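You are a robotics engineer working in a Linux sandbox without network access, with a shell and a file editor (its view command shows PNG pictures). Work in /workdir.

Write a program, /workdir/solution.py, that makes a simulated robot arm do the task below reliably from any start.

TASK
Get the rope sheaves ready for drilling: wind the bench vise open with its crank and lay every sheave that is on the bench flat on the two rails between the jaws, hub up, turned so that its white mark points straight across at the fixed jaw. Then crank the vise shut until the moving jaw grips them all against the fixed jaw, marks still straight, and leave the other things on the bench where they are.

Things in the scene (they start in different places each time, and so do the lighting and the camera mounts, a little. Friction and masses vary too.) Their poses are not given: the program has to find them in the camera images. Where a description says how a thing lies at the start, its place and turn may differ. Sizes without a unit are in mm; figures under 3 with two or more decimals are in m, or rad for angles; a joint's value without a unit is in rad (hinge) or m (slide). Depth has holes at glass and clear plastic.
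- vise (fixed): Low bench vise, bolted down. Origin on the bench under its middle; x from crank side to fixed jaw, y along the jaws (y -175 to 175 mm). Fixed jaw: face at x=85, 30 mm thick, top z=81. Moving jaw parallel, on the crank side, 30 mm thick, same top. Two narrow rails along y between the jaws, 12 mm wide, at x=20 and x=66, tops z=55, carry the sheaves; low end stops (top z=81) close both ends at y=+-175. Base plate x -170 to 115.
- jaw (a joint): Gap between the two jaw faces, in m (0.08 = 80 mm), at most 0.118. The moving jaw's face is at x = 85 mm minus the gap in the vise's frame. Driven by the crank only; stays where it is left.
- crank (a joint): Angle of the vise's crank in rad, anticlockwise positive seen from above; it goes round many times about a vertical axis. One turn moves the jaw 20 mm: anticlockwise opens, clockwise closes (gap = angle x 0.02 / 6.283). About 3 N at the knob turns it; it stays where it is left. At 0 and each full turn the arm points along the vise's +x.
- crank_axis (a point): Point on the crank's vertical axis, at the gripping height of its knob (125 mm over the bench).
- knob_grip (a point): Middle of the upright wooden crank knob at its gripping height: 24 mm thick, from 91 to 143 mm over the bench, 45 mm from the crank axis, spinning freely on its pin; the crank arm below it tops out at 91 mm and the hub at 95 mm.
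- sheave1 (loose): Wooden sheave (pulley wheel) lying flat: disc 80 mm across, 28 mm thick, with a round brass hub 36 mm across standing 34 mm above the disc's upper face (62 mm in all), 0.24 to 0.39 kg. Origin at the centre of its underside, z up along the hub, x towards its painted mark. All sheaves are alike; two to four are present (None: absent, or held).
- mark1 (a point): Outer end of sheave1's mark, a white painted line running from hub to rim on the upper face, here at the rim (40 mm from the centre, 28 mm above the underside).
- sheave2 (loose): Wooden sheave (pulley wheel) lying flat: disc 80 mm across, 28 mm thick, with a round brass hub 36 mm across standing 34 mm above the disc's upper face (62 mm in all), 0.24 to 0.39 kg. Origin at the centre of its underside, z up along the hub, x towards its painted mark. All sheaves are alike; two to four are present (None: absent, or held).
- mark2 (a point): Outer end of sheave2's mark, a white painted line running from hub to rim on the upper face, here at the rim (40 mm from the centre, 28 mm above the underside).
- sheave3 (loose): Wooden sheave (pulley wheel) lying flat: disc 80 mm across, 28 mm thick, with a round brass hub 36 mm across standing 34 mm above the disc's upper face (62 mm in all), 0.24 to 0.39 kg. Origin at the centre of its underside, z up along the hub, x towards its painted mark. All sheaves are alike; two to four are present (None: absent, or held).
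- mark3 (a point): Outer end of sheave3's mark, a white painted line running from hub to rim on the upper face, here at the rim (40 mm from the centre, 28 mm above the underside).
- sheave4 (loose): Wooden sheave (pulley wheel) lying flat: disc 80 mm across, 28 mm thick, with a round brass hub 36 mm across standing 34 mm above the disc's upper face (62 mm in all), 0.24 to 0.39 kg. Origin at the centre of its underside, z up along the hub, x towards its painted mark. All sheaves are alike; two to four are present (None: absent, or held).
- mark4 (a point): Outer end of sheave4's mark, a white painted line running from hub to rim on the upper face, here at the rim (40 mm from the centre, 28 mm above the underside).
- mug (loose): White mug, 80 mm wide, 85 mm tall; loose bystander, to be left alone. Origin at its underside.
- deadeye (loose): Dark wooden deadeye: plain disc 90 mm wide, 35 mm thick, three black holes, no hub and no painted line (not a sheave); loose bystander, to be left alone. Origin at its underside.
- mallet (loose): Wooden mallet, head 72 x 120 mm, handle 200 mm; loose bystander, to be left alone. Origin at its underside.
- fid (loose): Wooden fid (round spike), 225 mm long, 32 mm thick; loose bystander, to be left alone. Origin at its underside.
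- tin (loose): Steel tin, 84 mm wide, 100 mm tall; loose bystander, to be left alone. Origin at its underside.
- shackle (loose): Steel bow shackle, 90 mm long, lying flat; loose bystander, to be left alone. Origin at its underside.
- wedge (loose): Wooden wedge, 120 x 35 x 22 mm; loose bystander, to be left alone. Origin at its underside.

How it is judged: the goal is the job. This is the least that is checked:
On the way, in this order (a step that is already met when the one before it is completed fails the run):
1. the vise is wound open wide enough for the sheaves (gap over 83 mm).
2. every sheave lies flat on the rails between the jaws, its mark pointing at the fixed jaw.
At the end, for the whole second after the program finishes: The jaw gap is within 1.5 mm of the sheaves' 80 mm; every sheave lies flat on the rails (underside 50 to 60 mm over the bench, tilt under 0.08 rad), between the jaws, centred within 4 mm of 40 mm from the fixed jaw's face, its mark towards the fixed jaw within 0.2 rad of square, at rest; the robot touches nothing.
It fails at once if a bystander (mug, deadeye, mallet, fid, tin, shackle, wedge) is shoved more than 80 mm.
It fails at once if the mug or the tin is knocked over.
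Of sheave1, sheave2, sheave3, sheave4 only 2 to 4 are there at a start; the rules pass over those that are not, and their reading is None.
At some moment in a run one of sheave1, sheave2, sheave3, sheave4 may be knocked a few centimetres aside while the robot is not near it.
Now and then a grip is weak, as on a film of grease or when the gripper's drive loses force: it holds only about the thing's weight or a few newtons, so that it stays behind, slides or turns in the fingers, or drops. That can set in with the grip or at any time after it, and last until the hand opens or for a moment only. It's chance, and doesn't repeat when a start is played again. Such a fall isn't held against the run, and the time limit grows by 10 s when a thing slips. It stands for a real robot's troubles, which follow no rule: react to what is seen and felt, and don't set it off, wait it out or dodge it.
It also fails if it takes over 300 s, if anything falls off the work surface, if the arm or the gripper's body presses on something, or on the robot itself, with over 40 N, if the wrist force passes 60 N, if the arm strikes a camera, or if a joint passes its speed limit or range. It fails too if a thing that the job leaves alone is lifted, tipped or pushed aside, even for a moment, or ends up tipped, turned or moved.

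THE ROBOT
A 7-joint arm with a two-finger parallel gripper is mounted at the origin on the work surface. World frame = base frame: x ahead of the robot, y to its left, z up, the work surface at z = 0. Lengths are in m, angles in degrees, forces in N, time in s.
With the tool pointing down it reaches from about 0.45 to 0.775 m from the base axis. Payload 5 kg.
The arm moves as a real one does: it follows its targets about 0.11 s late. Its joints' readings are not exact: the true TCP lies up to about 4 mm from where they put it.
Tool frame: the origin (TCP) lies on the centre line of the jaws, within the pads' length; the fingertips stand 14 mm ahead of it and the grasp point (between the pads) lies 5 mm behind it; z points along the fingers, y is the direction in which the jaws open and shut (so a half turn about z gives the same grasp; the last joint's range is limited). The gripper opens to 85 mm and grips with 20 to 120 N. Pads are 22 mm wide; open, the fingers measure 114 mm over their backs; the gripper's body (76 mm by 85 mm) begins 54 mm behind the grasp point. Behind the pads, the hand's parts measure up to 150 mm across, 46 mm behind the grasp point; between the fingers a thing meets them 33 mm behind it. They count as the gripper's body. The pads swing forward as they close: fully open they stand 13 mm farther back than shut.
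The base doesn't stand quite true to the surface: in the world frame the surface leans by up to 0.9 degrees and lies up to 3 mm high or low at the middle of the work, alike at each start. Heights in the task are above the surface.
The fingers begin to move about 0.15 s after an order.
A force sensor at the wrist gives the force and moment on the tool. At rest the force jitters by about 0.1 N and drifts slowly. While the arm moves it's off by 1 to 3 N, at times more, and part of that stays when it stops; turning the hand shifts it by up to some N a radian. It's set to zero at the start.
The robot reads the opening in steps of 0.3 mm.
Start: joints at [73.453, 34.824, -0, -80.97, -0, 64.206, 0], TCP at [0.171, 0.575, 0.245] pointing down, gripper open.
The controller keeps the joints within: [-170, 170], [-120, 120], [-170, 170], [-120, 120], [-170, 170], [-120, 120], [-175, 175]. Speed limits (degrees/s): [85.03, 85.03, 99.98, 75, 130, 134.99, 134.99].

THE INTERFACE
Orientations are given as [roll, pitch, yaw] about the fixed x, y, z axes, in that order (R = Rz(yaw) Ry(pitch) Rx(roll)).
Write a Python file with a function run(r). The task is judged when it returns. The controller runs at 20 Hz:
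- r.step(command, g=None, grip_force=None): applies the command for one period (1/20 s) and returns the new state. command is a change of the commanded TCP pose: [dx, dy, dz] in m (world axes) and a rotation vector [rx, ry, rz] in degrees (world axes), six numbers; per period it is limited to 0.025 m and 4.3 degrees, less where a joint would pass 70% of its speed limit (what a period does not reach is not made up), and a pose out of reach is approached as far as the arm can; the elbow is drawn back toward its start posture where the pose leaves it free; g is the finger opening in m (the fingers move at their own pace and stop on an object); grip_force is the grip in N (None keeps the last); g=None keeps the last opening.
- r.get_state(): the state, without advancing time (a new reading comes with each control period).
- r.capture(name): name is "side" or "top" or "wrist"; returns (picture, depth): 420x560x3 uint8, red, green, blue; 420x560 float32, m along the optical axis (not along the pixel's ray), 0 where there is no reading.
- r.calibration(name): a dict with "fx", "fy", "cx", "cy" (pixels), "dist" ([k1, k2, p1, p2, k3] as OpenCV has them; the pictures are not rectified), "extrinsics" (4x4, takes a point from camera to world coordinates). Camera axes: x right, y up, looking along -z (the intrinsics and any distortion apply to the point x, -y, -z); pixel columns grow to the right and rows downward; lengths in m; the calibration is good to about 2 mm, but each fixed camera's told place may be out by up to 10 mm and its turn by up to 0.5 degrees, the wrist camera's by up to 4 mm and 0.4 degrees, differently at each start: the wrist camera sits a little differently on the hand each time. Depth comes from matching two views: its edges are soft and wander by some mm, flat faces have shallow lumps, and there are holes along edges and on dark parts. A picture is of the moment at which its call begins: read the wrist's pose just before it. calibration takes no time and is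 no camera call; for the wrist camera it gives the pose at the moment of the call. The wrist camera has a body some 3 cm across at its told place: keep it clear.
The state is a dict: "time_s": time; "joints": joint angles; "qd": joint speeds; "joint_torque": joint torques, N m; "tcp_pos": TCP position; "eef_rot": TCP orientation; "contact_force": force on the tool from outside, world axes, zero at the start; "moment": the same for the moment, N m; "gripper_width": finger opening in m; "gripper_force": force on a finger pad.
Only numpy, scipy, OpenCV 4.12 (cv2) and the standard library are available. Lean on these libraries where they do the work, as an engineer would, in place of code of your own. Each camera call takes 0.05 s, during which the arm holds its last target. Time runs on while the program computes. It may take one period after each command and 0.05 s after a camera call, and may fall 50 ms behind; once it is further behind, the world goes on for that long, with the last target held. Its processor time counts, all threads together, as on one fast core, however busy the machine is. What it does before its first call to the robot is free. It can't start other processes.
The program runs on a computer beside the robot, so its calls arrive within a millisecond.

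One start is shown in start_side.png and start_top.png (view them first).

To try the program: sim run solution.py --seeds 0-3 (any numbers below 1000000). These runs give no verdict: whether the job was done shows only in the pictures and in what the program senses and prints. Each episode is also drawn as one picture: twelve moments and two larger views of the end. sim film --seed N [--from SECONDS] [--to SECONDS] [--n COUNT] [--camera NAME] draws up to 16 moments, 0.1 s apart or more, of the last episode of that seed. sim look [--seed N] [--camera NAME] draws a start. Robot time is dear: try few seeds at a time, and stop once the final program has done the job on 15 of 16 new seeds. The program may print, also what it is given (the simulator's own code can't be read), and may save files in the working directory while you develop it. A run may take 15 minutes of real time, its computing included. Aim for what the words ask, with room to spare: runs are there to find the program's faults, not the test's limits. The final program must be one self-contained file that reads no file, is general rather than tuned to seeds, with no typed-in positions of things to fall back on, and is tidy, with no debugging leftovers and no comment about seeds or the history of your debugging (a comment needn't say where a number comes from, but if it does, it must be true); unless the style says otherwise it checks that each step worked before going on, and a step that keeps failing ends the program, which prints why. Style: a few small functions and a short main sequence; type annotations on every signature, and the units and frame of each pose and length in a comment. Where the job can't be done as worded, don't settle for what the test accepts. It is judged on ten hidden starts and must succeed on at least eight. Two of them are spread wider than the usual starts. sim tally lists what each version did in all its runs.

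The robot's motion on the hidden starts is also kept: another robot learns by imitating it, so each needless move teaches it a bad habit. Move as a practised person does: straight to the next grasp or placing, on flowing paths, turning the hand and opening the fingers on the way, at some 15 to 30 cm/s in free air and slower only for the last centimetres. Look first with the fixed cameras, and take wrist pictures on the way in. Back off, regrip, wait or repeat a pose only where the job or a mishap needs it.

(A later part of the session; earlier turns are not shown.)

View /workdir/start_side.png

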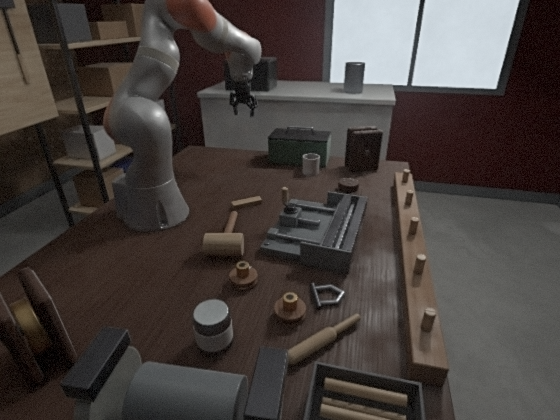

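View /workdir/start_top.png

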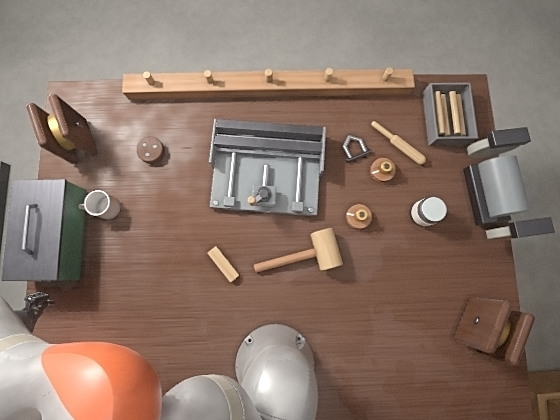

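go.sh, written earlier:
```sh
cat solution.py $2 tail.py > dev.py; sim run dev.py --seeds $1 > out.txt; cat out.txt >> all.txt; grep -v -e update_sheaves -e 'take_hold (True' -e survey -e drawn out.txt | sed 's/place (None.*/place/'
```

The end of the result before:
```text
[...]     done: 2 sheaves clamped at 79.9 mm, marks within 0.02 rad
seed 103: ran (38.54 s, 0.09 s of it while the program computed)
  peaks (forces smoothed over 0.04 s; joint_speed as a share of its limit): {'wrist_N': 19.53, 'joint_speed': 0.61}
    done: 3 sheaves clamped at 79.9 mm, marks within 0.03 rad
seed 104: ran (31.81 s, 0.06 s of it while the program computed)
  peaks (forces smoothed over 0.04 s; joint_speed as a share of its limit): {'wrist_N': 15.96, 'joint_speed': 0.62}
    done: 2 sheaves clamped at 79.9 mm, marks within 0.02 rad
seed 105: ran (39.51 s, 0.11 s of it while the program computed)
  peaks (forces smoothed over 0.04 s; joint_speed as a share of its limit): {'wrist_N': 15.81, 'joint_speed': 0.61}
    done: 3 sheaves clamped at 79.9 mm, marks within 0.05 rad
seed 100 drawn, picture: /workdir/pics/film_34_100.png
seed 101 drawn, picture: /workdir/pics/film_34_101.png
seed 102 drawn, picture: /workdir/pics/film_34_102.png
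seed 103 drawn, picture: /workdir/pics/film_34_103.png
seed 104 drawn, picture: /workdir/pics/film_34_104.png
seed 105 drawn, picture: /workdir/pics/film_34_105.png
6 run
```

```bash
cd /workdir; sed -n 174,535p solution.py
```

View /workdir/pics/film_34_101.png

```text
        self.wrist_shift = pad_offset(views[-1], self.pose, self.state["gripper_width"])
        points = np.vstack([view.solid[::8] for view in views])
        a, b, c = fit_plane(points[(abs(points[:, 2]) < 0.025) & (radius(points) < REACH[1])], 0.008)
        self.axes, self.origin = Rotation.from_rotvec([b, -a, 0]), np.array([0, 0, c])
        heights = views[0].solid @ [-a, -b, 1] - c
        self.top_shift[2] = -np.median(heights[abs(heights) < 0.025])
        self.pose, self.velocity = np.r_[self.tcp(), -b, a, self.pose[5]], np.zeros(6)

    def tcp(self) -> Array:
        return self.axes.apply(self.state["tcp_pos"] - self.origin, inverse=True)

    def force(self) -> Array:
        return self.axes.apply(self.state["contact_force"], inverse=True)

    def holds(self, thing_radius: float) -> bool:
        return abs(self.state["gripper_width"] - 2 * thing_radius) < 0.004 and self.state["gripper_force"] > 0.3

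    def actual_pose(self) -> Array:
        """Where the hand is now, which is behind the commanded pose while it moves."""
        self.state = self.r.get_state()
        lag = wrap(np.radians(self.state["eef_rot"][2]) - self.pose[5])
        return np.r_[self.tcp(), self.pose[3:5], self.pose[5] + lag]

    def look(self, name: str) -> View:
        hand, cal = self.actual_pose(), self.r.calibration(name)
        rgb, depth = self.r.capture(name)
        if name not in self.rays:
            lens = np.array([[cal["fx"], 0, cal["cx"]], [0, cal["fy"], cal["cy"]], [0, 0, 1]])
            pixels = np.indices(depth.shape, np.float32)[::-1].reshape(2, -1).T
            flat = cv2.undistortPoints(pixels[:, None].copy(), lens, np.array(cal["dist"]))[:, 0]
            rays = np.c_[flat[:, 0], -flat[:, 1], -np.ones(len(flat))]
            self.rays[name] = rays.astype(np.float32).reshape(*depth.shape, 3)
        depth = np.where(depth > 0, depth, cv2.dilate(depth, np.ones((5, 5))))
        smooth = cv2.morphologyEx(depth, cv2.MORPH_GRADIENT, np.ones((3, 3))) < 0.03 * depth
        depth[depth == 0] = np.nan
        mount = np.array(cal["extrinsics"])[:3]
        mount[:, 3] -= self.origin
        mount = self.axes.as_matrix().T @ mount
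        mount[:, 3] += {"top": self.top_shift, "wrist": turn_of(hand).apply([0, self.wrist_shift, 0])}.get(name, 0)
        points = cv2.transform(self.rays[name] * depth[..., None], mount)
        thin, noise = (2, 0.003) if name == "wrist" else (1, 0.008)
        solid = points[::thin, ::thin][smooth[::thin, ::thin]]
        x, y, z = to_local(hand, solid).T
        own = (abs(x) < 0.045) & (abs(y) < 0.08) & (z > np.where(abs(y) > 0.021, -TIP - 0.004, 0.025))
        return View(name, rgb, points, solid[~own], mount[:, 3], noise, hand)

    def send(self, pose: Array, opening: Optional[float] = None, grip: Optional[float] = None) -> None:
        """Command a hand pose for one period."""
        pose = reachable(pose)
        turn = (turn_of(pose) * turn_of(self.pose).inv()).as_rotvec(degrees=True)
        change = self.axes.apply([pose[:3] - self.pose[:3], turn]).ravel()
        self.state = self.r.step(change, opening, grip)
        self.velocity, self.pose = (pose - self.pose) / DT, pose

    def glide(self, goal: Array, speed: float = FAST, blend: float = 1e-4,
              stop: Callable[[], bool] = lambda: False) -> bool:
        """Head for a pose; within `blend` m of it the next move takes over without a halt.

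        False if it was cut short by `stop` or by a collision.
        """
        goal, limit = reachable(goal), max(BUMP, np.linalg.norm(self.force()) + 5)
        while (distance := np.linalg.norm((goal - self.pose) * POSE_SCALE)) > blend:
            braking = np.sqrt(2 * ACCEL * distance + (ACCEL * DT / 2) ** 2) - ACCEL * DT / 2
            want = (goal - self.pose) / distance * min(speed, braking, distance / DT)
            rates = abs(joint_angles(self.pose + want * DT) - joint_angles(self.pose)) / DT
            change = want / max(1, *(rates / JOINT_RATES)) - self.velocity
            change /= max(1, np.linalg.norm(change * POSE_SCALE) / (1.4 * ACCEL * DT))
            self.send(self.pose + (self.velocity + change) * DT)
            bumped = np.linalg.norm(self.force()) > limit
            if bumped or stop():
                self.halt(at_once=bumped or self.velocity[2] < -0.02)
                return False
        return True

    def halt(self, at_once: bool) -> None:
        """Brake; at once means calling the lagging arm back to just above where it is."""
        if at_once:
            self.send(np.r_[self.tcp() + [0, 0, 0.003], self.pose[3:]])
        else:
            for share in (0.7, 0.6, 0.4):
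                self.send(self.pose + share * self.velocity * DT)
        self.velocity[:] = 0

    def wait_for_fingers(self, done: Callable[[float, float], bool]) -> None:
        """Hold still until `done(width, last change)`, m; note any motion the controller left out."""
        for _ in range(30):
            before = self.state["gripper_width"]
            self.send(self.pose)
            if done(self.state["gripper_width"], self.state["gripper_width"] - before):
                break
        if np.linalg.norm(self.tcp() - self.pose[:3]) > 0.002:
            self.pose = self.actual_pose()


# ---------------------------------------------------------------- seeing

def pad_offset(view: View, hand: Array, width: float) -> float:
    """How far, m along the hand's y, the pad facing the wrist camera is from where it appears."""
    x, y, z = to_local(hand, view.points[view.points[..., 2] > hand[2]]).T
    pad = (abs(x) < 0.006) & (abs(y - width / 2) < 0.008) & (z > 0.008) & (z < 0.030)
    return float(width / 2 - np.median(y[pad])) if pad.sum() > 50 else 0.0


def plan_view(view: View, cell: float) -> tuple[Array, Array, Array]:
    """A grid over the bench: the summed heights, the count and the middle [x, y, 0] of each cell."""
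    shape = (round(1 / cell), round(2 / cell))   # x from 0 to 1 m, y from -1 to 1 m
    x, y, z = view.solid.T
    keep = (x > 0) & (x < 0.99) & (abs(y) < 0.99) & (z > -0.02) & (z < 0.16)
    index = (x[keep] / cell).astype(int) * shape[1] + ((y[keep] + 1) / cell).astype(int)
    total, count = (np.bincount(index, weights, np.prod(shape)).reshape(shape).astype(np.float32)
                    for weights in (z[keep], None))
    i, j = (np.indices(shape) + 0.5) * cell
    return total, count, np.dstack([i, j - 1, np.zeros(shape)])


def outline(points: Array, eye: Array, z: float, noise: float) -> Array:
    """Edge points of the level faces at height z in a picture of points; all in one frame, m."""
    height, cut = points[..., 2], z - noise
    beside_drop = cv2.dilate((height < cut).astype(np.uint8), np.ones((3, 3))) > 0
    rays = points[beside_drop & (abs(height - z) < noise)] - eye
    return eye + rays * ((cut - eye[2]) / rays[:, 2:])


def fit_circle(edge: Array, centre: Array, size: float, noise: float) -> Optional[Array]:
    """Middle [x, y], m, of the circle of radius `size` among the edge points around `centre`."""
    for gate in (size, 1.5 * noise):
        arc = edge[abs(radius(edge, centre) - size) < gate]
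        if len(arc) < 8:
            return None
        centre = least_squares(lambda c: radius(arc, c) - size + noise / 4, centre,
                               loss="cauchy", f_scale=gate / 3, x_scale=0.01, ftol=1e-3).x
    return centre


def fit_vise(view: View, vise: Array, gap: float) -> tuple[Array, float]:
    """Refine the vise's pose and gap on whichever edges of jaws, stops and gearbox are in view."""
    def faces(width: float) -> list[tuple[float, list[tuple]]]:
        moving = (FACE_X - width - JAW_THICK, FACE_X - width, -0.183, 0.183)
        return [(JAW_Z, JAW_AND_STOPS + [moving]), (GEARBOX_Z, GEARBOX)]

    def misfit(change: Array) -> list[Array]:
        dx, dy, yaw, wider = change
        return [block_distance((edge[:, :2] - [dx, dy]) @ [[1, -yaw], [yaw, 1]], blocks) + view.noise / 4
                for edge, (_, blocks) in zip(edges, faces(gap + wider))]

    tops = to_local(vise, view.solid[abs(view.solid[:, 2] - JAW_Z) < 0.02][::3])
    tops = tops[radius(tops, (AXIS_X, 0)) > 0.028]   # the crank's hub hides the gearbox's middle
    rise = np.concatenate([tops[block_distance(tops, blocks) < -0.004, 2] - z for z, blocks in faces(gap)])
    if len(rise) < 30:
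        return vise, gap
    vise = shifted(vise, z=np.median(rise))
    seen = [to_local(vise, outline(view.points, view.eye, vise[2] + z, view.noise)) for z, _ in faces(gap)]
    change = np.zeros(4)
    for gate in (0.02, 1.5 * view.noise):
        edges = [edge[::1 + len(edge) // 600] for edge in seen]
        edges = [edge[abs(error) < gate] for edge, error in zip(edges, misfit(change))]
        change = least_squares(lambda c: np.concatenate(misfit(c) + [c * [0.3, 0.3, 0.5, 1]]), change,
                               loss="soft_l1", f_scale=view.noise / 3, x_scale=0.01, ftol=1e-3).x
    return shifted(vise, *change[:2]) + [0, 0, 0, 0, 0, change[2]], gap + change[3]


def find_vise(view: View) -> tuple[Array, float]:
    """The vise's pose and gap, from its shape in a view of the whole bench."""
    cell, half = 0.008, 28   # m; cells from the pattern's middle to its border
    total, count, middles = plan_view(view, cell)
    heights = total / np.maximum(count, 1)
    grid = (middles[:2 * half + 1, :2 * half + 1] - middles[half, half]).reshape(-1, 3)
    pattern = np.max([z * (block_distance(grid, blocks) < 0) for z, blocks in
                      ((PLATE_Z, PLATE), (GEARBOX_Z, GEARBOX), (JAW_Z, JAW_AND_STOPS))], axis=0)
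    pattern = pattern.astype(np.float32).reshape(2 * half + 1, -1)
    matches = []
    for degrees in range(-90, 91, 3):
        turned = cv2.warpAffine(pattern, cv2.getRotationMatrix2D((half, half), degrees, 1), pattern.shape)
        _, score, _, (j, i) = cv2.minMaxLoc(cv2.matchTemplate(heights, turned, cv2.TM_CCOEFF_NORMED))
        matches.append((score, *middles[i + half, j + half], 0, 0, np.radians(degrees)))
    score, vise = max(matches)[0], np.array(max(matches)[1:])
    x, y, _ = to_local(vise, view.solid[abs(view.solid[:, 2] - JAW_Z) < 0.012]).T
    jaw = x[(x > -0.07) & (x < FACE_X - 0.005) & (abs(y) < 0.15)]
    if score < 0.5 or len(jaw) < 50:
        raise Stuck("the vise is not to be seen")
    return fit_vise(view, vise, FACE_X - JAW_THICK / 2 - np.median(jaw))


def find_knob(view: View, scene: Scene) -> Optional[Array]:
    """The hand pose that grips the knob, if in view; the crank's angle also sharpens scene.gap."""
    axis = shifted(scene.vise, x=AXIS_X)
    points = view.solid[abs(view.solid[:, 2] - axis[2] - KNOB_TOP_Z + 0.01) < 0.018]
    points = points[abs(radius(points, axis) - CRANK_R) < 2 * KNOB_R]
    if len(points) < 5:
        return None
    top = np.median(points[points[:, 2] > np.percentile(points[:, 2], 90) - view.noise], axis=0)
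    if view.camera == "wrist":
        centre = fit_circle(outline(view.points, view.eye, top[2], view.noise), top[:2], KNOB_R, view.noise)
        top[:2] = top[:2] if centre is None else centre
    x, y, _ = to_local(axis, top)
    scene.gap += LEAD * wrap(np.arctan2(y, x) - scene.gap / LEAD)
    return knob_pose(scene, KNOB_GRIP_Z)


def read_mark(points: Array, rgb: Array, noise: float) -> Optional[float]:
    """Direction, rad, of the one narrow pale spoke among a sheave's pixels (points in its frame)."""
    face = (abs(radius(points) - 0.030) < 0.007) & (abs(points[..., 2]) < 1.3 * noise)
    angle, (red, _, blue) = np.arctan2(points[face][:, 1], points[face][:, 0]), rgb[face].T + 1.0
    pale = np.minimum(blue / red, 1)   # unlike brightness, the same in light and shadow
    pale = (pale - np.median(pale)) * (blue > np.median(blue))
    total, count = (ndimage.gaussian_filter1d(np.histogram(angle, 360, (-np.pi, np.pi), weights=w)[0],
                                              3, mode="wrap") for w in (pale, np.ones(len(pale))))
    profile, directions = total / (count + 0.2 * count.mean()), np.radians(np.arange(-179.5, 180))
    ridge = profile - np.maximum(np.roll(profile, 15), np.roll(profile, -15))
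    peak = directions[np.argmax(ridge)]
    offset = wrap(directions - peak)
    if ridge.max() < max(0.06, 1.8 * ridge[abs(offset) > 0.3].max()):
        return None
    return peak + np.average(offset, weights=np.maximum(ridge - 0.6 * ridge.max(), 0))


def fit_sheave(view: View, guess: Array) -> Optional[Sheave]:
    """The sheave whose hub's top is about HUB_H above the point `guess`, if there is one."""
    near = view.solid[abs(view.solid[:, 0] - guess[0]) < DISC_R] - guess[:3]
    ring = near[(abs(radius(near) - 0.030) < 0.006) & (abs(near[:, 2]) < 0.025)]
    if len(ring) < 60:
        return None
    a, b, c = fit_plane(ring[::1 + len(ring) // 400], view.noise)
    slope, on_plane = np.hypot(a, b), abs(ring @ [a, b, -1] + c) < view.noise
    if on_plane.mean() < 0.4 or slope > 1.3 or guess[2] + c < DISC_H - 0.012:
        return None
    tipped = slope > 0.05 and view.camera == "wrist"   # the top camera is too coarse to tell
    lean = np.array([b, -a]) * (np.arctan(slope) / slope if tipped else 0)
    pose = np.r_[guess[:3] + [0, 0, c], lean, 0]
    pose = shifted(pose, *to_local(pose, guess[:3] + [0, 0, HUB_H])[:2])
    coarse = view.points[::4, ::4]
    j, i, w, h = 4 * np.array(cv2.boundingRect(
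        ((radius(coarse, pose) < 0.06) & (abs(coarse[..., 2] - pose[2]) < 0.045)).astype(np.uint8)))
    if w == 0:
        return None
    crop, rgb = view.points[i:i + h, j:j + w], view.rgb[i:i + h, j:j + w]
    points, eye = to_local(pose, crop), to_local(pose, view.eye)
    centre = fit_circle(outline(points, eye, HUB_H, view.noise), np.zeros(2), HUB_R, view.noise)
    if centre is None:
        return None
    pose, points = shifted(pose, *centre), points - [*centre, 0]
    r, z = radius(points), points[..., 2]
    wood = (abs(z) < view.noise) & (rgb[..., 0] > 1.2 * rgb[..., 2])
    zones = [(abs(z - HUB_H) < 1.5 * view.noise)[r < 0.012], wood[(abs(r - 0.030) < 0.005) & (z < view.noise)],
             ~wood[abs(r - 0.050) < 0.005]]   # the hub's top, the disc, and no more disc beyond the rim
    if len(zones[0]) < 8 or any(zone.sum() < share * len(zone) for zone, share in zip(zones, (0.5, 0.4, 0.6))):
        return None
    mark = read_mark(points, rgb, view.noise)
    pose[5] = np.arctan2(-eye[1], -eye[0]) if mark is None else mark   # unseen, it is behind the hub
    return Sheave(pose, mark is not None)


def hub_candidates(view: View) -> Array:
    """Points, m, at the foot of whatever stands up like a hub from a disc."""
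    cell = 0.005
    total, count, middles = plan_view(view, cell)
    ring = (abs(np.hypot(*np.mgrid[-7:8, -7:8]) * cell - 0.032) < 0.004).astype(np.uint8)
    sums, counts = (cv2.boxFilter(grid, -1, (3, 3), normalize=False) for grid in (total, count))
    middles[..., 2] = heights = sums / np.maximum(counts, 1) * (counts > 5)
    proud = (heights - cv2.dilate(heights, ring) > 0.010) & (heights > 0.045)
    number, labels = cv2.connectedComponents(proud.astype(np.uint8))
    tops, labels = middles[proud], labels[proud]
    found = np.array([tops[labels == k].mean(axis=0) - [0, 0, HUB_H] for k in range(1, number)]).reshape(-1, 3)
    return found[(radius(found) > REACH[0]) & (radius(found) < REACH[1])]


def find_sheaves(view: View) -> list[Sheave]:
    found: list[Sheave] = []
    for guess in hub_candidates(view):
        if all(radius(guess, s.pose) > DISC_R for s in found) and (sheave := fit_sheave(view, guess)):
            found.append(sheave)
    return found


def is_seated(sheave: Sheave, vise: Array, gap: float) -> bool:
    """Whether it lies flat on the rails with its mark straight."""
    x, y, z = to_local(vise, sheave.pose[:3])
    between = abs(x - FACE_X + gap / 2) < gap / 2 - DISC_R + 0.003 and abs(y) < HALF_LENGTH
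    flat = abs(z - RAIL_Z - DISC_H) < 0.003 and not sheave.pose[3:5].any()
    clamped = gap < GAP_SHUT + GAP_PLAY
    straight = sheave.mark_seen and abs(wrap(sheave.pose[5] - vise[5])) < (0.15 if clamped else 0.11)
    return bool(between and flat and straight)


def update_sheaves(view: View, scene: Scene) -> list[int]:
    """Bring the sheaves in a view up to date; returns their indices.

    The coarse top camera only reports sheaves that have moved; the wrist camera judges the seating.
    """
    seen, close = [], view.camera == "wrist"
    found = [s for s in find_sheaves(view) if close or radius(s.pose, view.hand) > DISC_R]
    if not found:
        return seen
    in_vise = any(block_distance(to_local(scene.vise, s.pose[None, :3]), PLATE) < 0 for s in found)
    vise = fit_vise(view, scene.vise, scene.gap)[0] if in_vise and close else None
    moves = cdist([s.pose[:2] for s in scene.sheaves], [s.pose[:2] for s in found])
    for i, j in zip(*linear_sum_assignment(np.sqrt(np.minimum(moves, 0.15)))):
        old, new, stayed = scene.sheaves[i], found[j], moves[i, j] < 0.02
        if moves[i, j] >= 0.15:   # too far for a knock: only a dropped sheave can have got there
            dropped = [k for k, s in enumerate(scene.sheaves) if s.dropped and moves[k].min() >= 0.15]
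            if not dropped:
                continue
            i = dropped[0]
        if stayed and old.mark_seen and not new.mark_seen:
            new.pose[5], new.mark_seen = old.pose[5], True
        if close or not (stayed and old.mark_seen):
            new.seated = vise is not None and is_seated(new, vise, scene.gap)
            scene.sheaves[i] = new
        seen.append(i)
    return seen


def realign(robot: Robot, scene: Scene, view: View) -> None:
    """Refit the vise in a wrist view of the crank. The first one shows how far the top camera is out."""
    before, first = scene.vise, not scene.aligned
    knob = to_local(knob_pose(scene, KNOB_TOP_Z), view.solid[abs(view.solid[:, 2] - KNOB_TOP_Z) < 0.02])
    knob = knob[radius(knob) < 0.05]
    if first and len(knob):
        scene.vise = shifted(scene.vise, *np.median(knob, axis=0))
    scene.vise, _ = fit_vise(view, scene.vise, scene.gap)
    if first:
        shift, scene.aligned = scene.vise[:3] - before[:3], True
        robot.top_shift += shift
        scene.clutter += shift
        for sheave in scene.sheaves:
            sheave.pose[:3] += shift


def survey(robot: Robot) -> Scene:
    """Find everything from above while the arm is still out of the way."""
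    views = [robot.look("top") for _ in range(2)]
    view, sheaves = max(((view, find_sheaves(view)) for view in views), key=lambda pair: len(pair[1]))
    if not 2 <= len(sheaves) <= 4:
        raise Stuck(f"{len(sheaves)} sheaves seen, where there should be two to four")
    vise, gap = find_vise(view)
    total, count, cells = plan_view(view, 0.008)
    cells[..., 2] = total / np.maximum(count, 1)
    fixed = (cells[..., 2] > 0.015) & (radius(cells, shifted(vise, x=AXIS_X)) > CRANK_R + 0.03)
    for sheave in sheaves:
        fixed &= radius(cells, sheave.pose) > DISC_R + 0.008
    scene = Scene(vise, gap, sheaves, cells[fixed])
    find_knob(view, scene)
    return scene


# ---------------------------------------------------------------- planning

def knob_pose(scene: Scene, z: float) -> Array:
    """Where the knob stands for the present gap, z m over the bench."""
    angle = scene.gap / LEAD
    return shifted(scene.vise, AXIS_X + CRANK_R * np.cos(angle), CRANK_R * np.sin(angle), z)


def crank_lean(scene: Scene) -> Array:
    """Lean of the hand, rad, about its pads' axis that keeps all the knob's circle within reach."""
    short = WRIST_RANGE[0] + 0.01 + CRANK_R - radius(shifted(scene.vise, x=AXIS_X))
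    return np.arcsin(max(0, short) / HAND_LENGTH) * heading(scene.vise[5] + np.pi / 2)[:2]


def obstacles(scene: Scene, but: int = -1) -> Array:
    """Points, m, on the clutter, the knob and the hubs of all sheaves but one."""
    hubs = [shifted(s.pose, z=HUB_H)[:3] for i, s in enumerate(scene.sheaves) if i != but]
```

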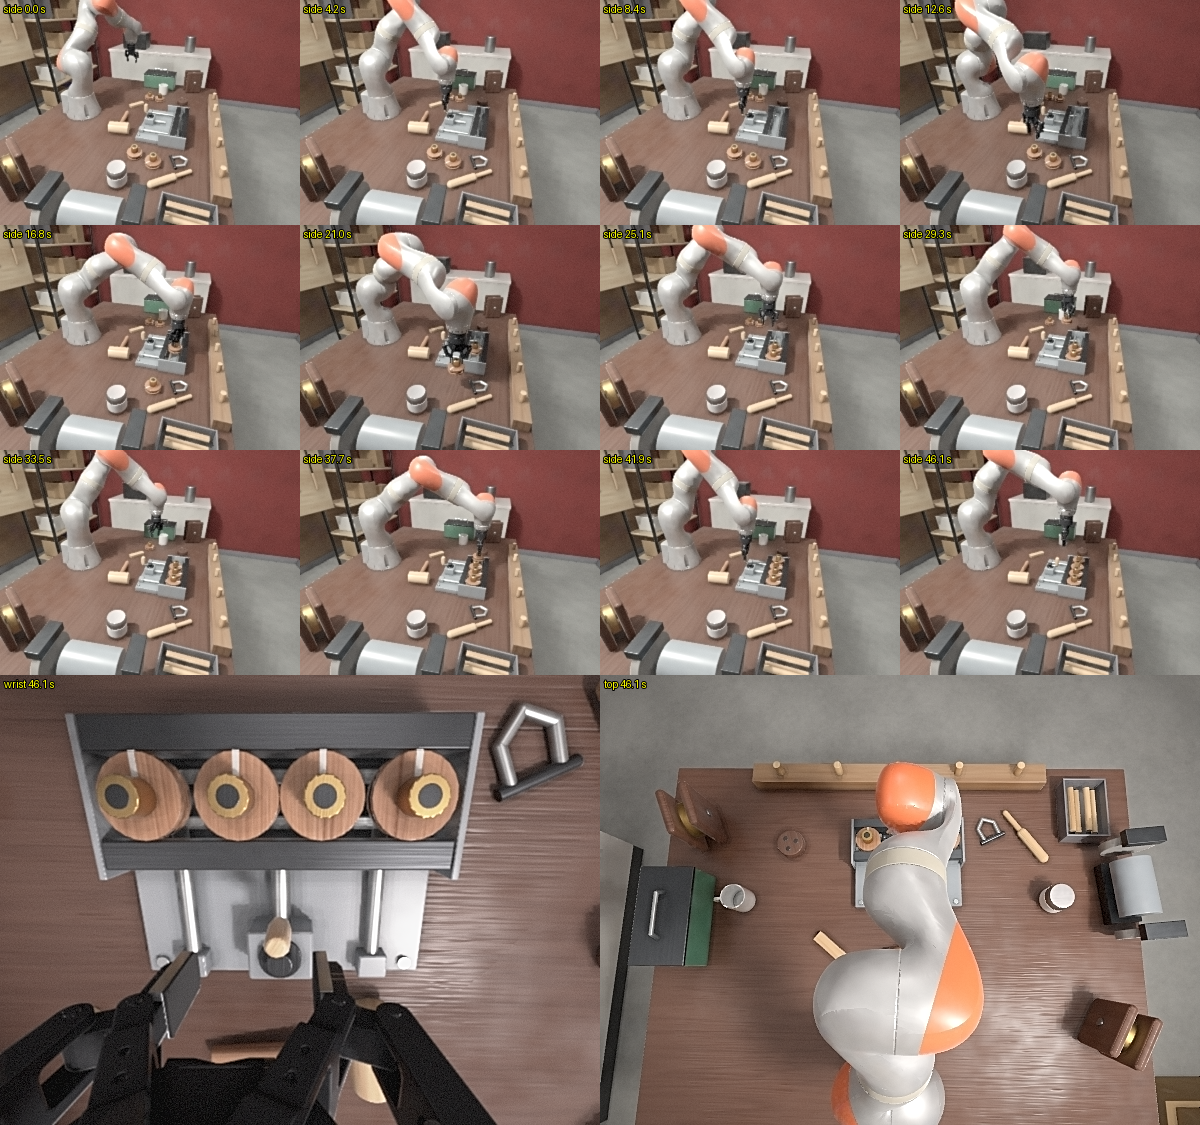

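```bash
cd /workdir; sim run solution.py --seeds 106-115 | grep -v -e printed -e drawn; sim tally | tail -4; ls pics | tail -30 | tr '\n' ' '
```

```text
seed 106: ran (43.68 s, 0.17 s of it while the program computed)
  peaks (forces smoothed over 0.04 s; joint_speed as a share of its limit): {'wrist_N': 16.18, 'joint_speed': 0.62}
    done: 4 sheaves clamped at 79.9 mm, marks within 0.02 rad
seed 107: ran (45.96 s, 0.16 s of it while the program computed)
  peaks (forces smoothed over 0.04 s; joint_speed as a share of its limit): {'wrist_N': 18.09, 'joint_speed': 0.61}
    done: 4 sheaves clamped at 79.8 mm, marks within 0.01 rad
seed 108: ran (41.95 s, 0.05 s of it while the program computed)
  peaks (forces smoothed over 0.04 s; joint_speed as a share of its limit): {'wrist_N': 17.0, 'joint_speed': 0.61}
    done: 3 sheaves clamped at 79.8 mm, marks within 0.02 rad
seed 109: ran (47.31 s, 0.26 s of it while the program computed)
  peaks (forces smoothed over 0.04 s; joint_speed as a share of its limit): {'wrist_N': 16.01, 'joint_speed': 0.62}
    done: 4 sheaves clamped at 80.0 mm, marks within 0.03 rad
seed 110: ran (31.85 s, 0.1 s of it while the program computed)
  peaks (forces smoothed over 0.04 s; joint_speed as a share of its limit): {'wrist_N': 15.67, 'joint_speed': 0.62}
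    done: 2 sheaves clamped at 79.9 mm, marks within 0.02 rad
seed 111: ran (36.88 s, 0.07 s of it while the program computed)
  peaks (forces smoothed over 0.04 s; joint_speed as a share of its limit): {'wrist_N': 16.27, 'joint_speed': 0.62}
    done: 3 sheaves clamped at 79.8 mm, marks within 0.12 rad
seed 112: ran (41.93 s, 0.08 s of it while the program computed)
  peaks (forces smoothed over 0.04 s; joint_speed as a share of its limit): {'wrist_N': 18.55, 'joint_speed': 0.61}
    done: 3 sheaves clamped at 79.8 mm, marks within 0.03 rad
seed 113: ran (32.22 s, 0.07 s of it while the program computed)
  peaks (forces smoothed over 0.04 s; joint_speed as a share of its limit): {'wrist_N': 15.48, 'joint_speed': 0.61}
    done: 2 sheaves clamped at 79.9 mm, marks within 0.02 rad
seed 114: ran (33.31 s, 0.06 s of it while the program computed)
  peaks (forces smoothed over 0.04 s; joint_speed as a share of its limit): {'wrist_N': 15.45, 'joint_speed': 0.61}
    done: 2 sheaves clamped at 79.8 mm, marks within 0.01 rad
seed 115: ran (47.93 s, 0.07 s of it while the program computed)
  peaks (forces smoothed over 0.04 s; joint_speed as a share of its limit): {'wrist_N': 19.26, 'joint_speed': 0.61}
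    a sheave slipped out of the fingers
    done: 4 sheaves clamped at 79.8 mm, marks within 0.05 rad
10 run
version 6, dev.py: 6 runs, on seeds 7-12; peak wrist force 37 N, highest fall 0 mm
version 7, dev.py: 3 runs, on seeds 13-15; peak wrist force 69 N, highest fall 60 mm
version 8, dev.py: 4 runs, on seeds 13-16; peak wrist force 34 N, highest fall 76 mm
version 9, solution.py as it stands: 16 runs, on seeds 100-115; peak wrist force 20 N, highest fall 0 mm
film_34_100.png film_34_101.png film_34_102.png film_34_103.png film_34_104.png film_34_105.png film_44_106.png film_44_107.png film_44_108.png film_44_109.png film_44_110.png film_44_111.png film_44_112.png film_44_113.png film_44_114.png film_44_115.png film_7_1.png film_8_1.png look_1.png look_10.png look_2.png look_3.png look_4.png look_5.png look_6.png look_7.png look_8.png look_9.png part_0_14.png part_1_15.png
```

```bash
cd /workdir; for s in $(seq 100 115); do sim look --seed $s --camera top; done | cut -d' ' -f2 > looks.txt; python3 - <<'E'
import cv2,glob,numpy as np
T=[]
for s,l in zip(range(100,116),open('looks.txt').read().split()):
    f=cv2.imread(glob.glob(f'pics/film_*_{s}.png')[0]);a=cv2.imread(l)
    e=cv2.resize(f[675:,600:],(560,420),interpolation=cv2.INTER_AREA);w=f[675:925,40:520].copy();cv2.putText(w,str(s),(5,240),0,.8,(0,255,255),2)
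    T.append(np.hstack([w,cv2.addWeighted(a,.5,e,.5,0)[80:330,30:530]]))
for k in (0,1): cv2.imwrite(f'm{k}.png',np.vstack([np.hstack(T[8*k+i:8*k+i+2]) for i in (0,2,4,6)]))
E
```

View /workdir/m0.png

View /workdir/m1.png

View /workdir/pics/film_44_115.png

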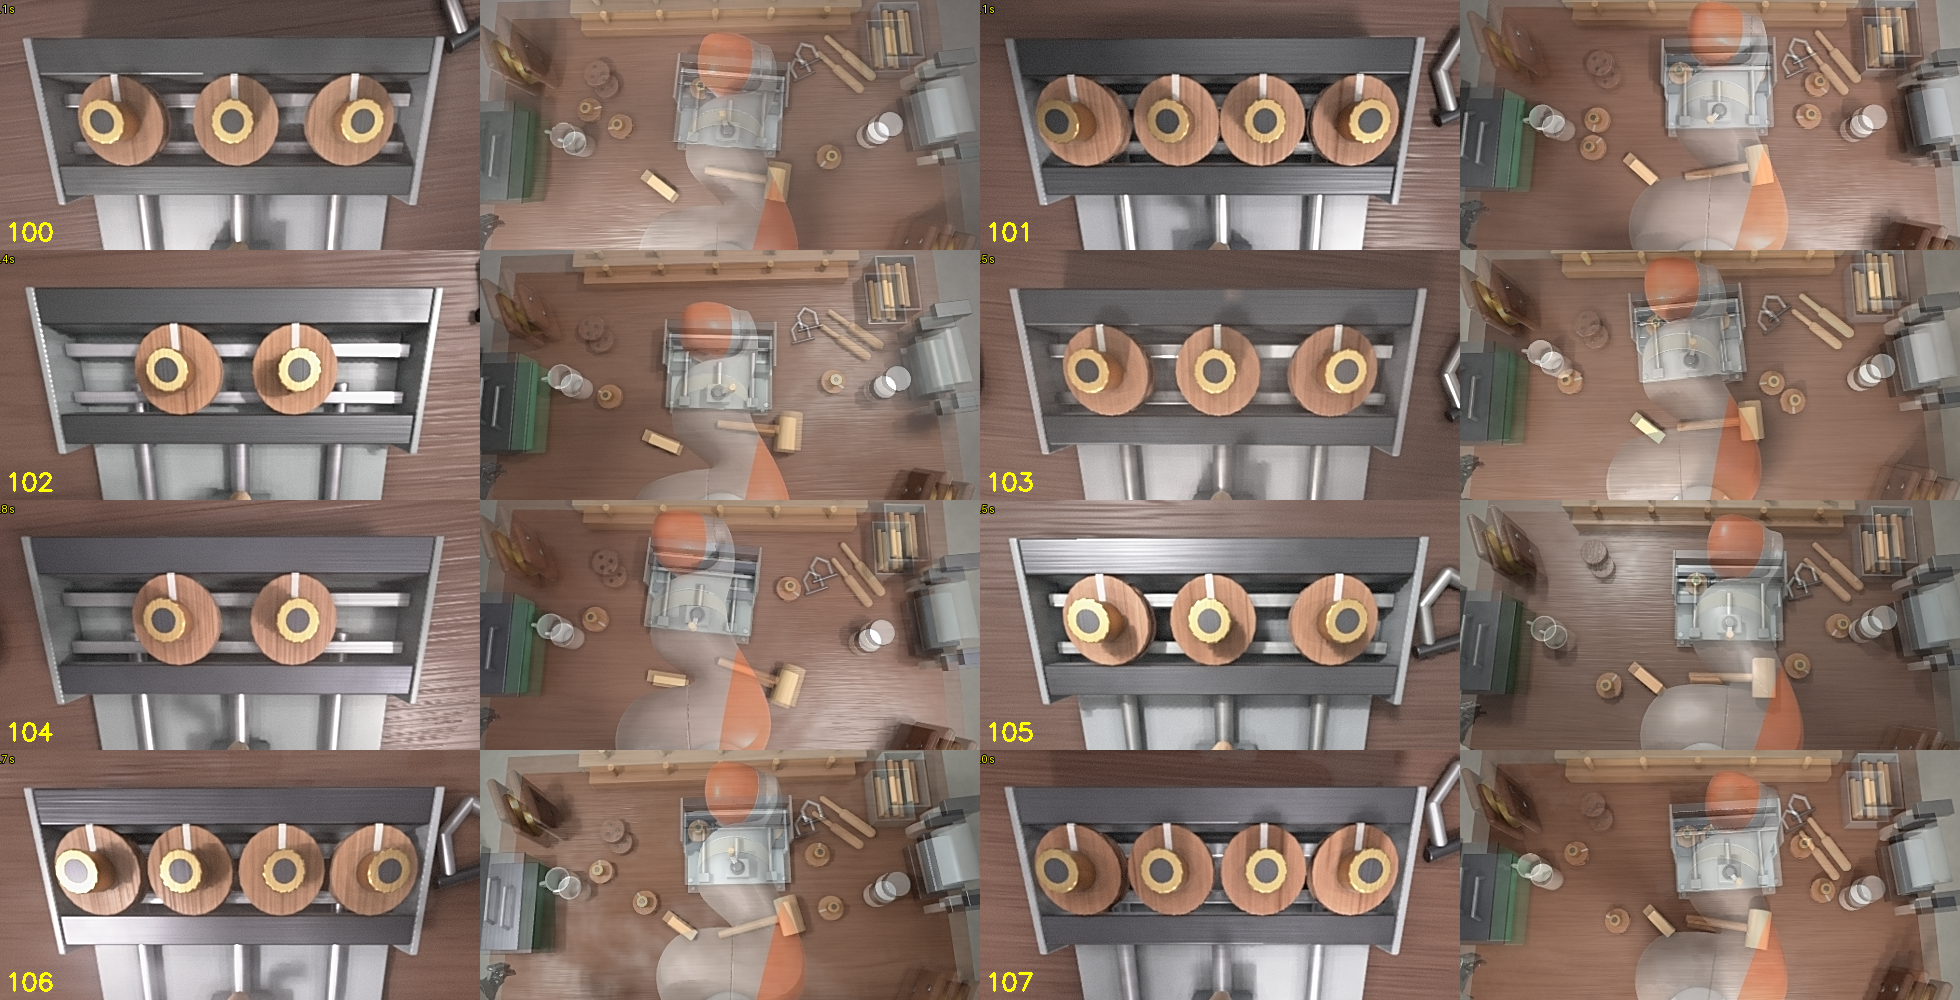

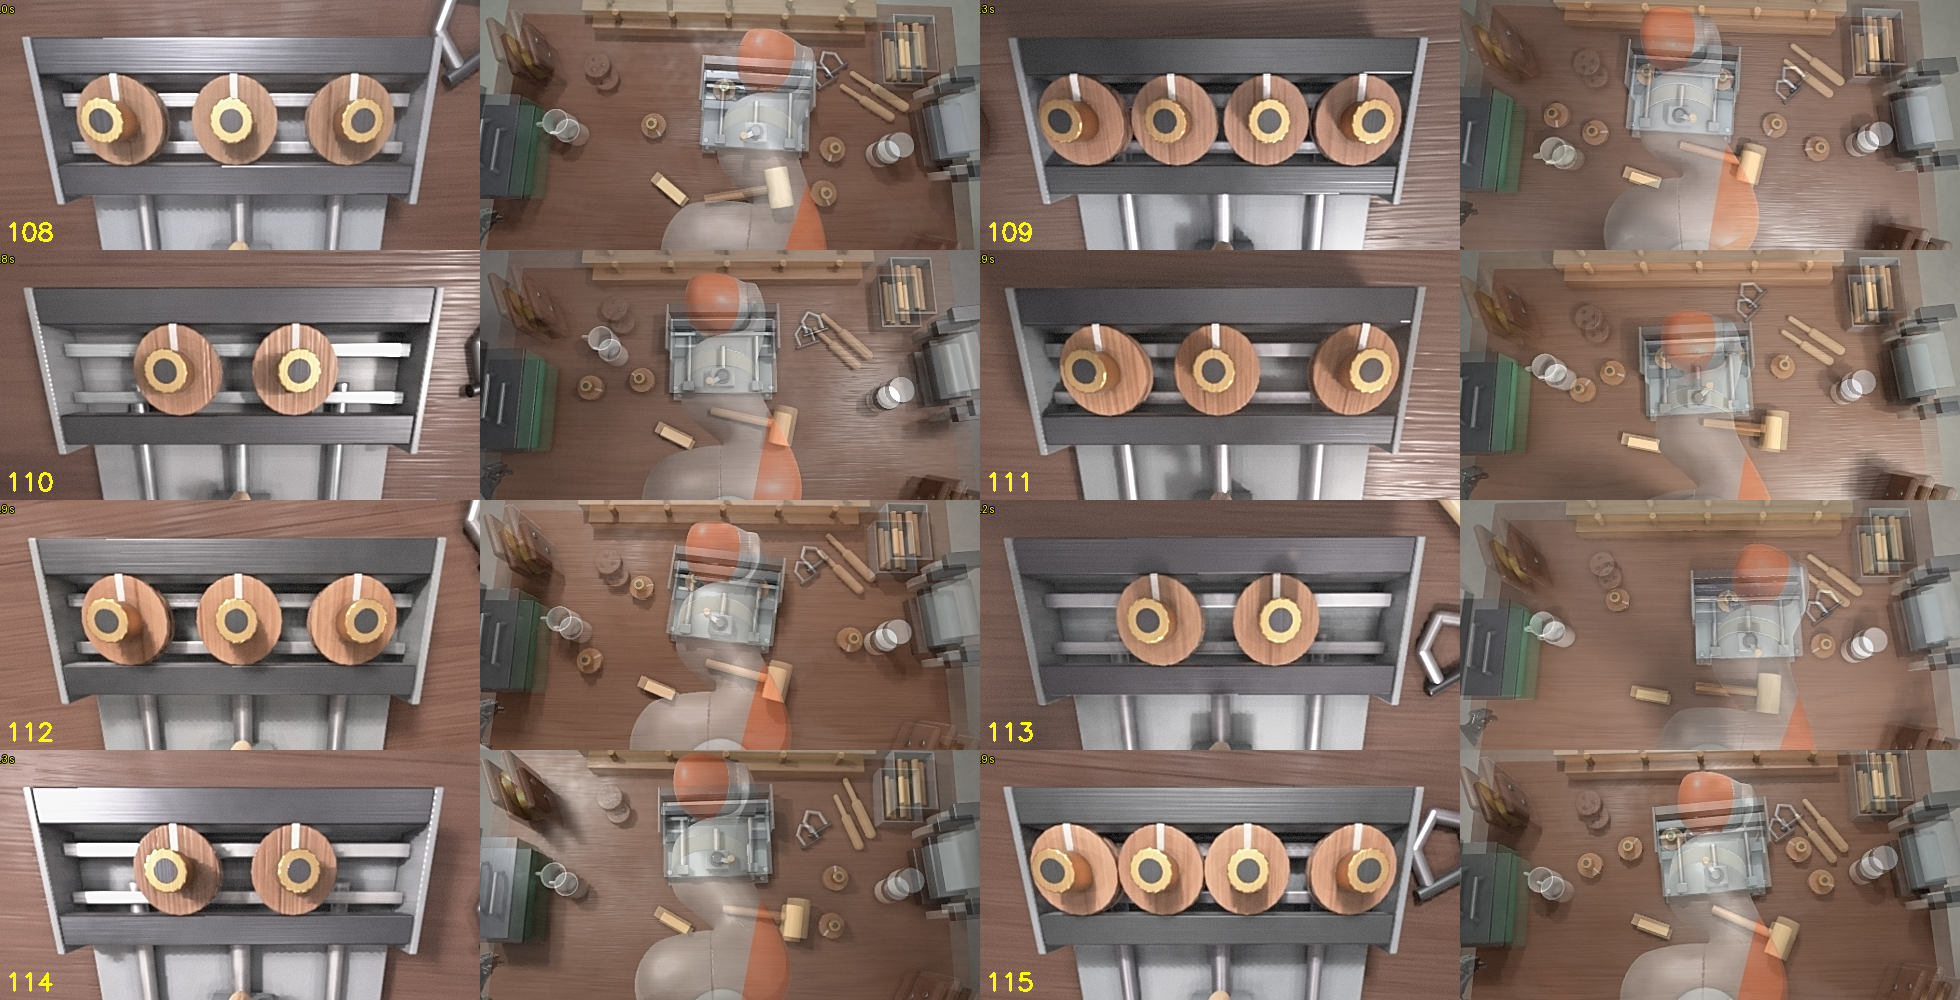

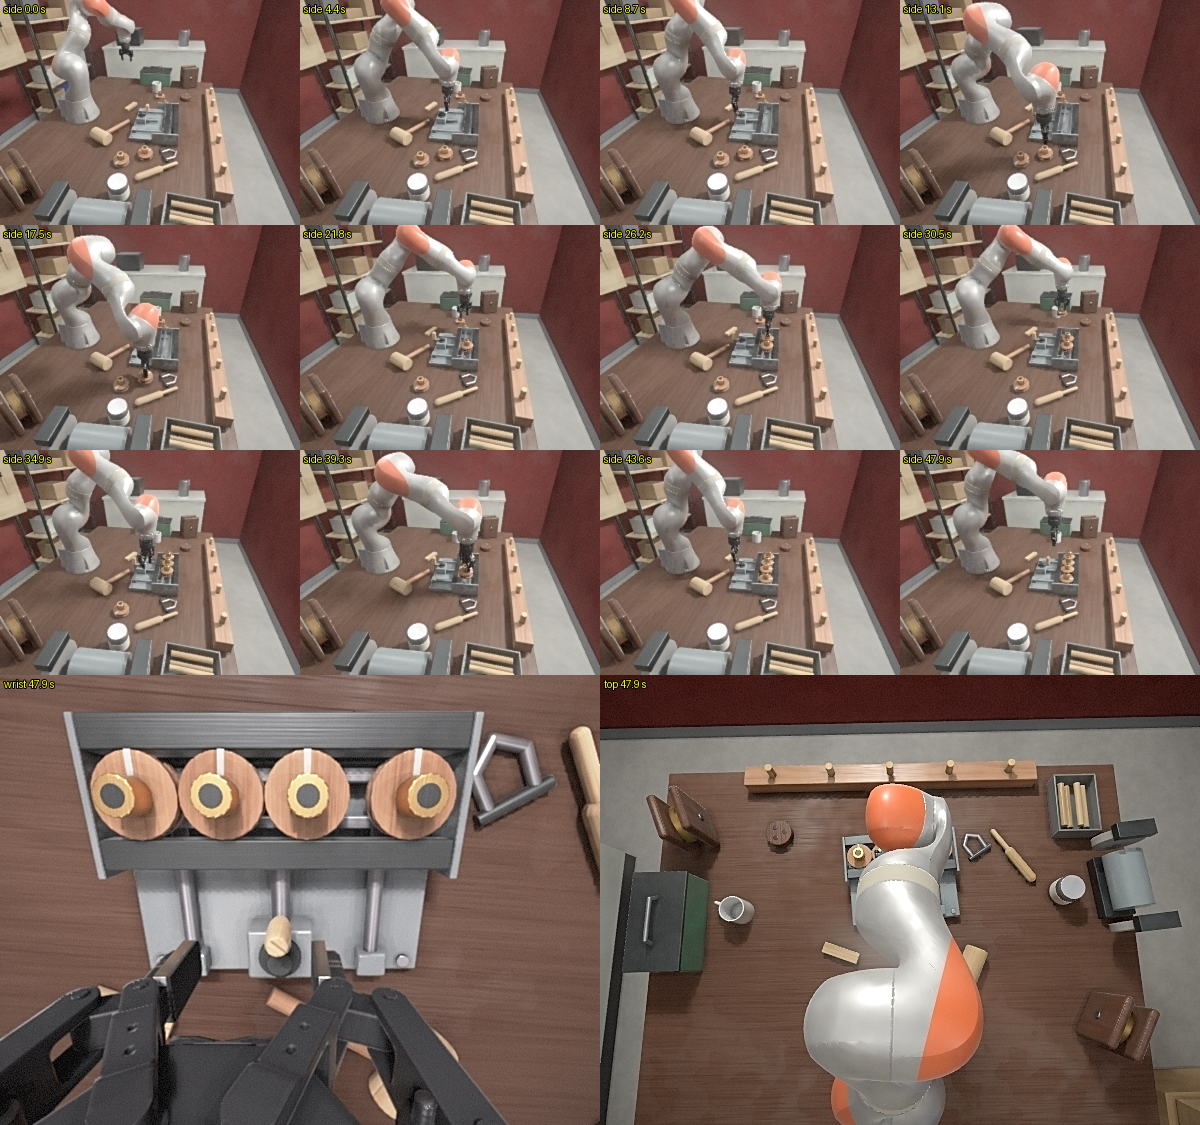

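```bash
cd /workdir; python3 - <<'E'
import cv2,glob,numpy as np
T=[];sift=cv2.SIFT_create();K=np.array([[373.95,0,280.27],[0,373.95,200.41],[0,0,1]])
for s,l in zip(range(100,116),open('looks.txt').read().split()):
    e=cv2.imread(glob.glob(f'pics/film_*_{s}.png')[0])[675:,600:];a=cv2.undistort(cv2.imread(l),K,np.array([-.0373,0,0,0,0]))
    (k1,d1),(k2,d2)=sift.detectAndCompute(e,None),sift.detectAndCompute(a,None)
    m=[x for x,y in cv2.BFMatcher().knnMatch(d1,d2,k=2) if x.distance<.75*y.distance]
    M,_=cv2.estimateAffinePartial2D(np.float32([k1[x.queryIdx].pt for x in m]),np.float32([k2[x.trainIdx].pt for x in m]),ransacReprojThreshold=1.5)
    o=cv2.addWeighted(a,.5,cv2.warpAffine(e,M,(560,420)),.5,0)[90:310,50:500].copy();cv2.putText(o,str(s),(5,210),0,.7,(0,255,255),2);T.append(o)
cv2.imwrite('m.png',np.vstack([np.hstack(T[i:i+4]) for i in range(0,16,4)]))
E
mkdir -p dev && mv d probe*.py off*.py ed.py geo.py viz.py lg.py pv.py hook.py tail.py dev.py v0.py go.sh *.txt m0.png m1.png m2.png dev/; wc -l solution.py; grep -nE 'seed|open\(|pickle' solution.py; sim tally | tail -1
```

View /workdir/m.png

```text
823 solution.py
version 9, solution.py as it stands: 16 runs, on seeds 100-115; peak wrist force 20 N, highest fall 0 mm
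```

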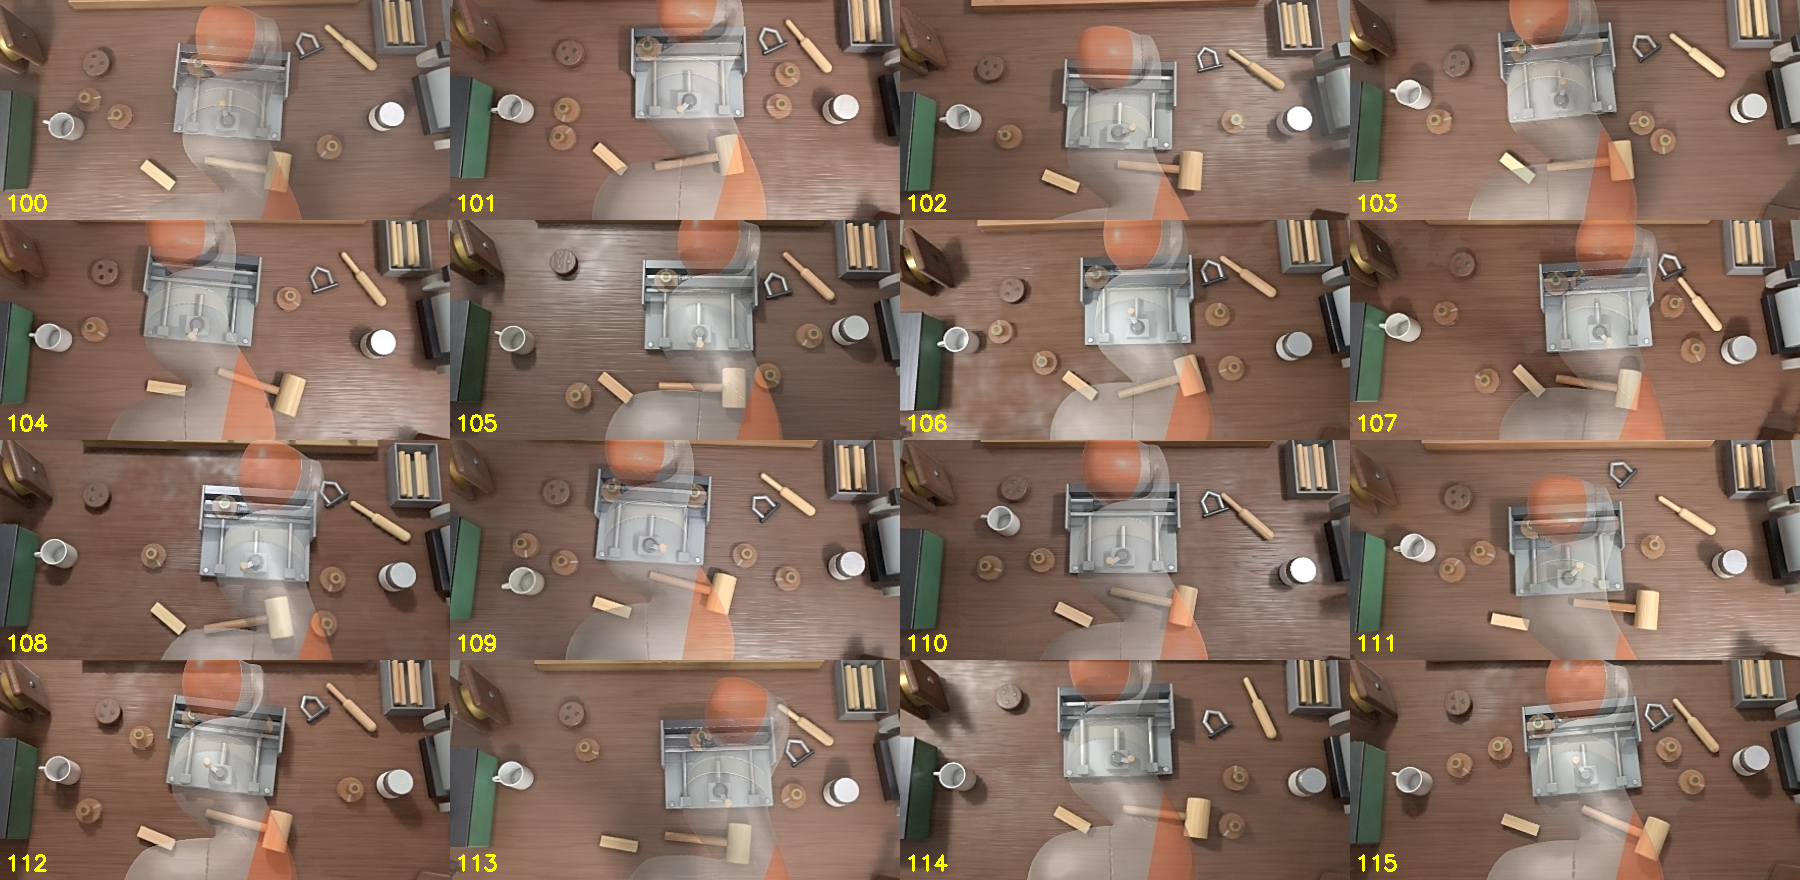

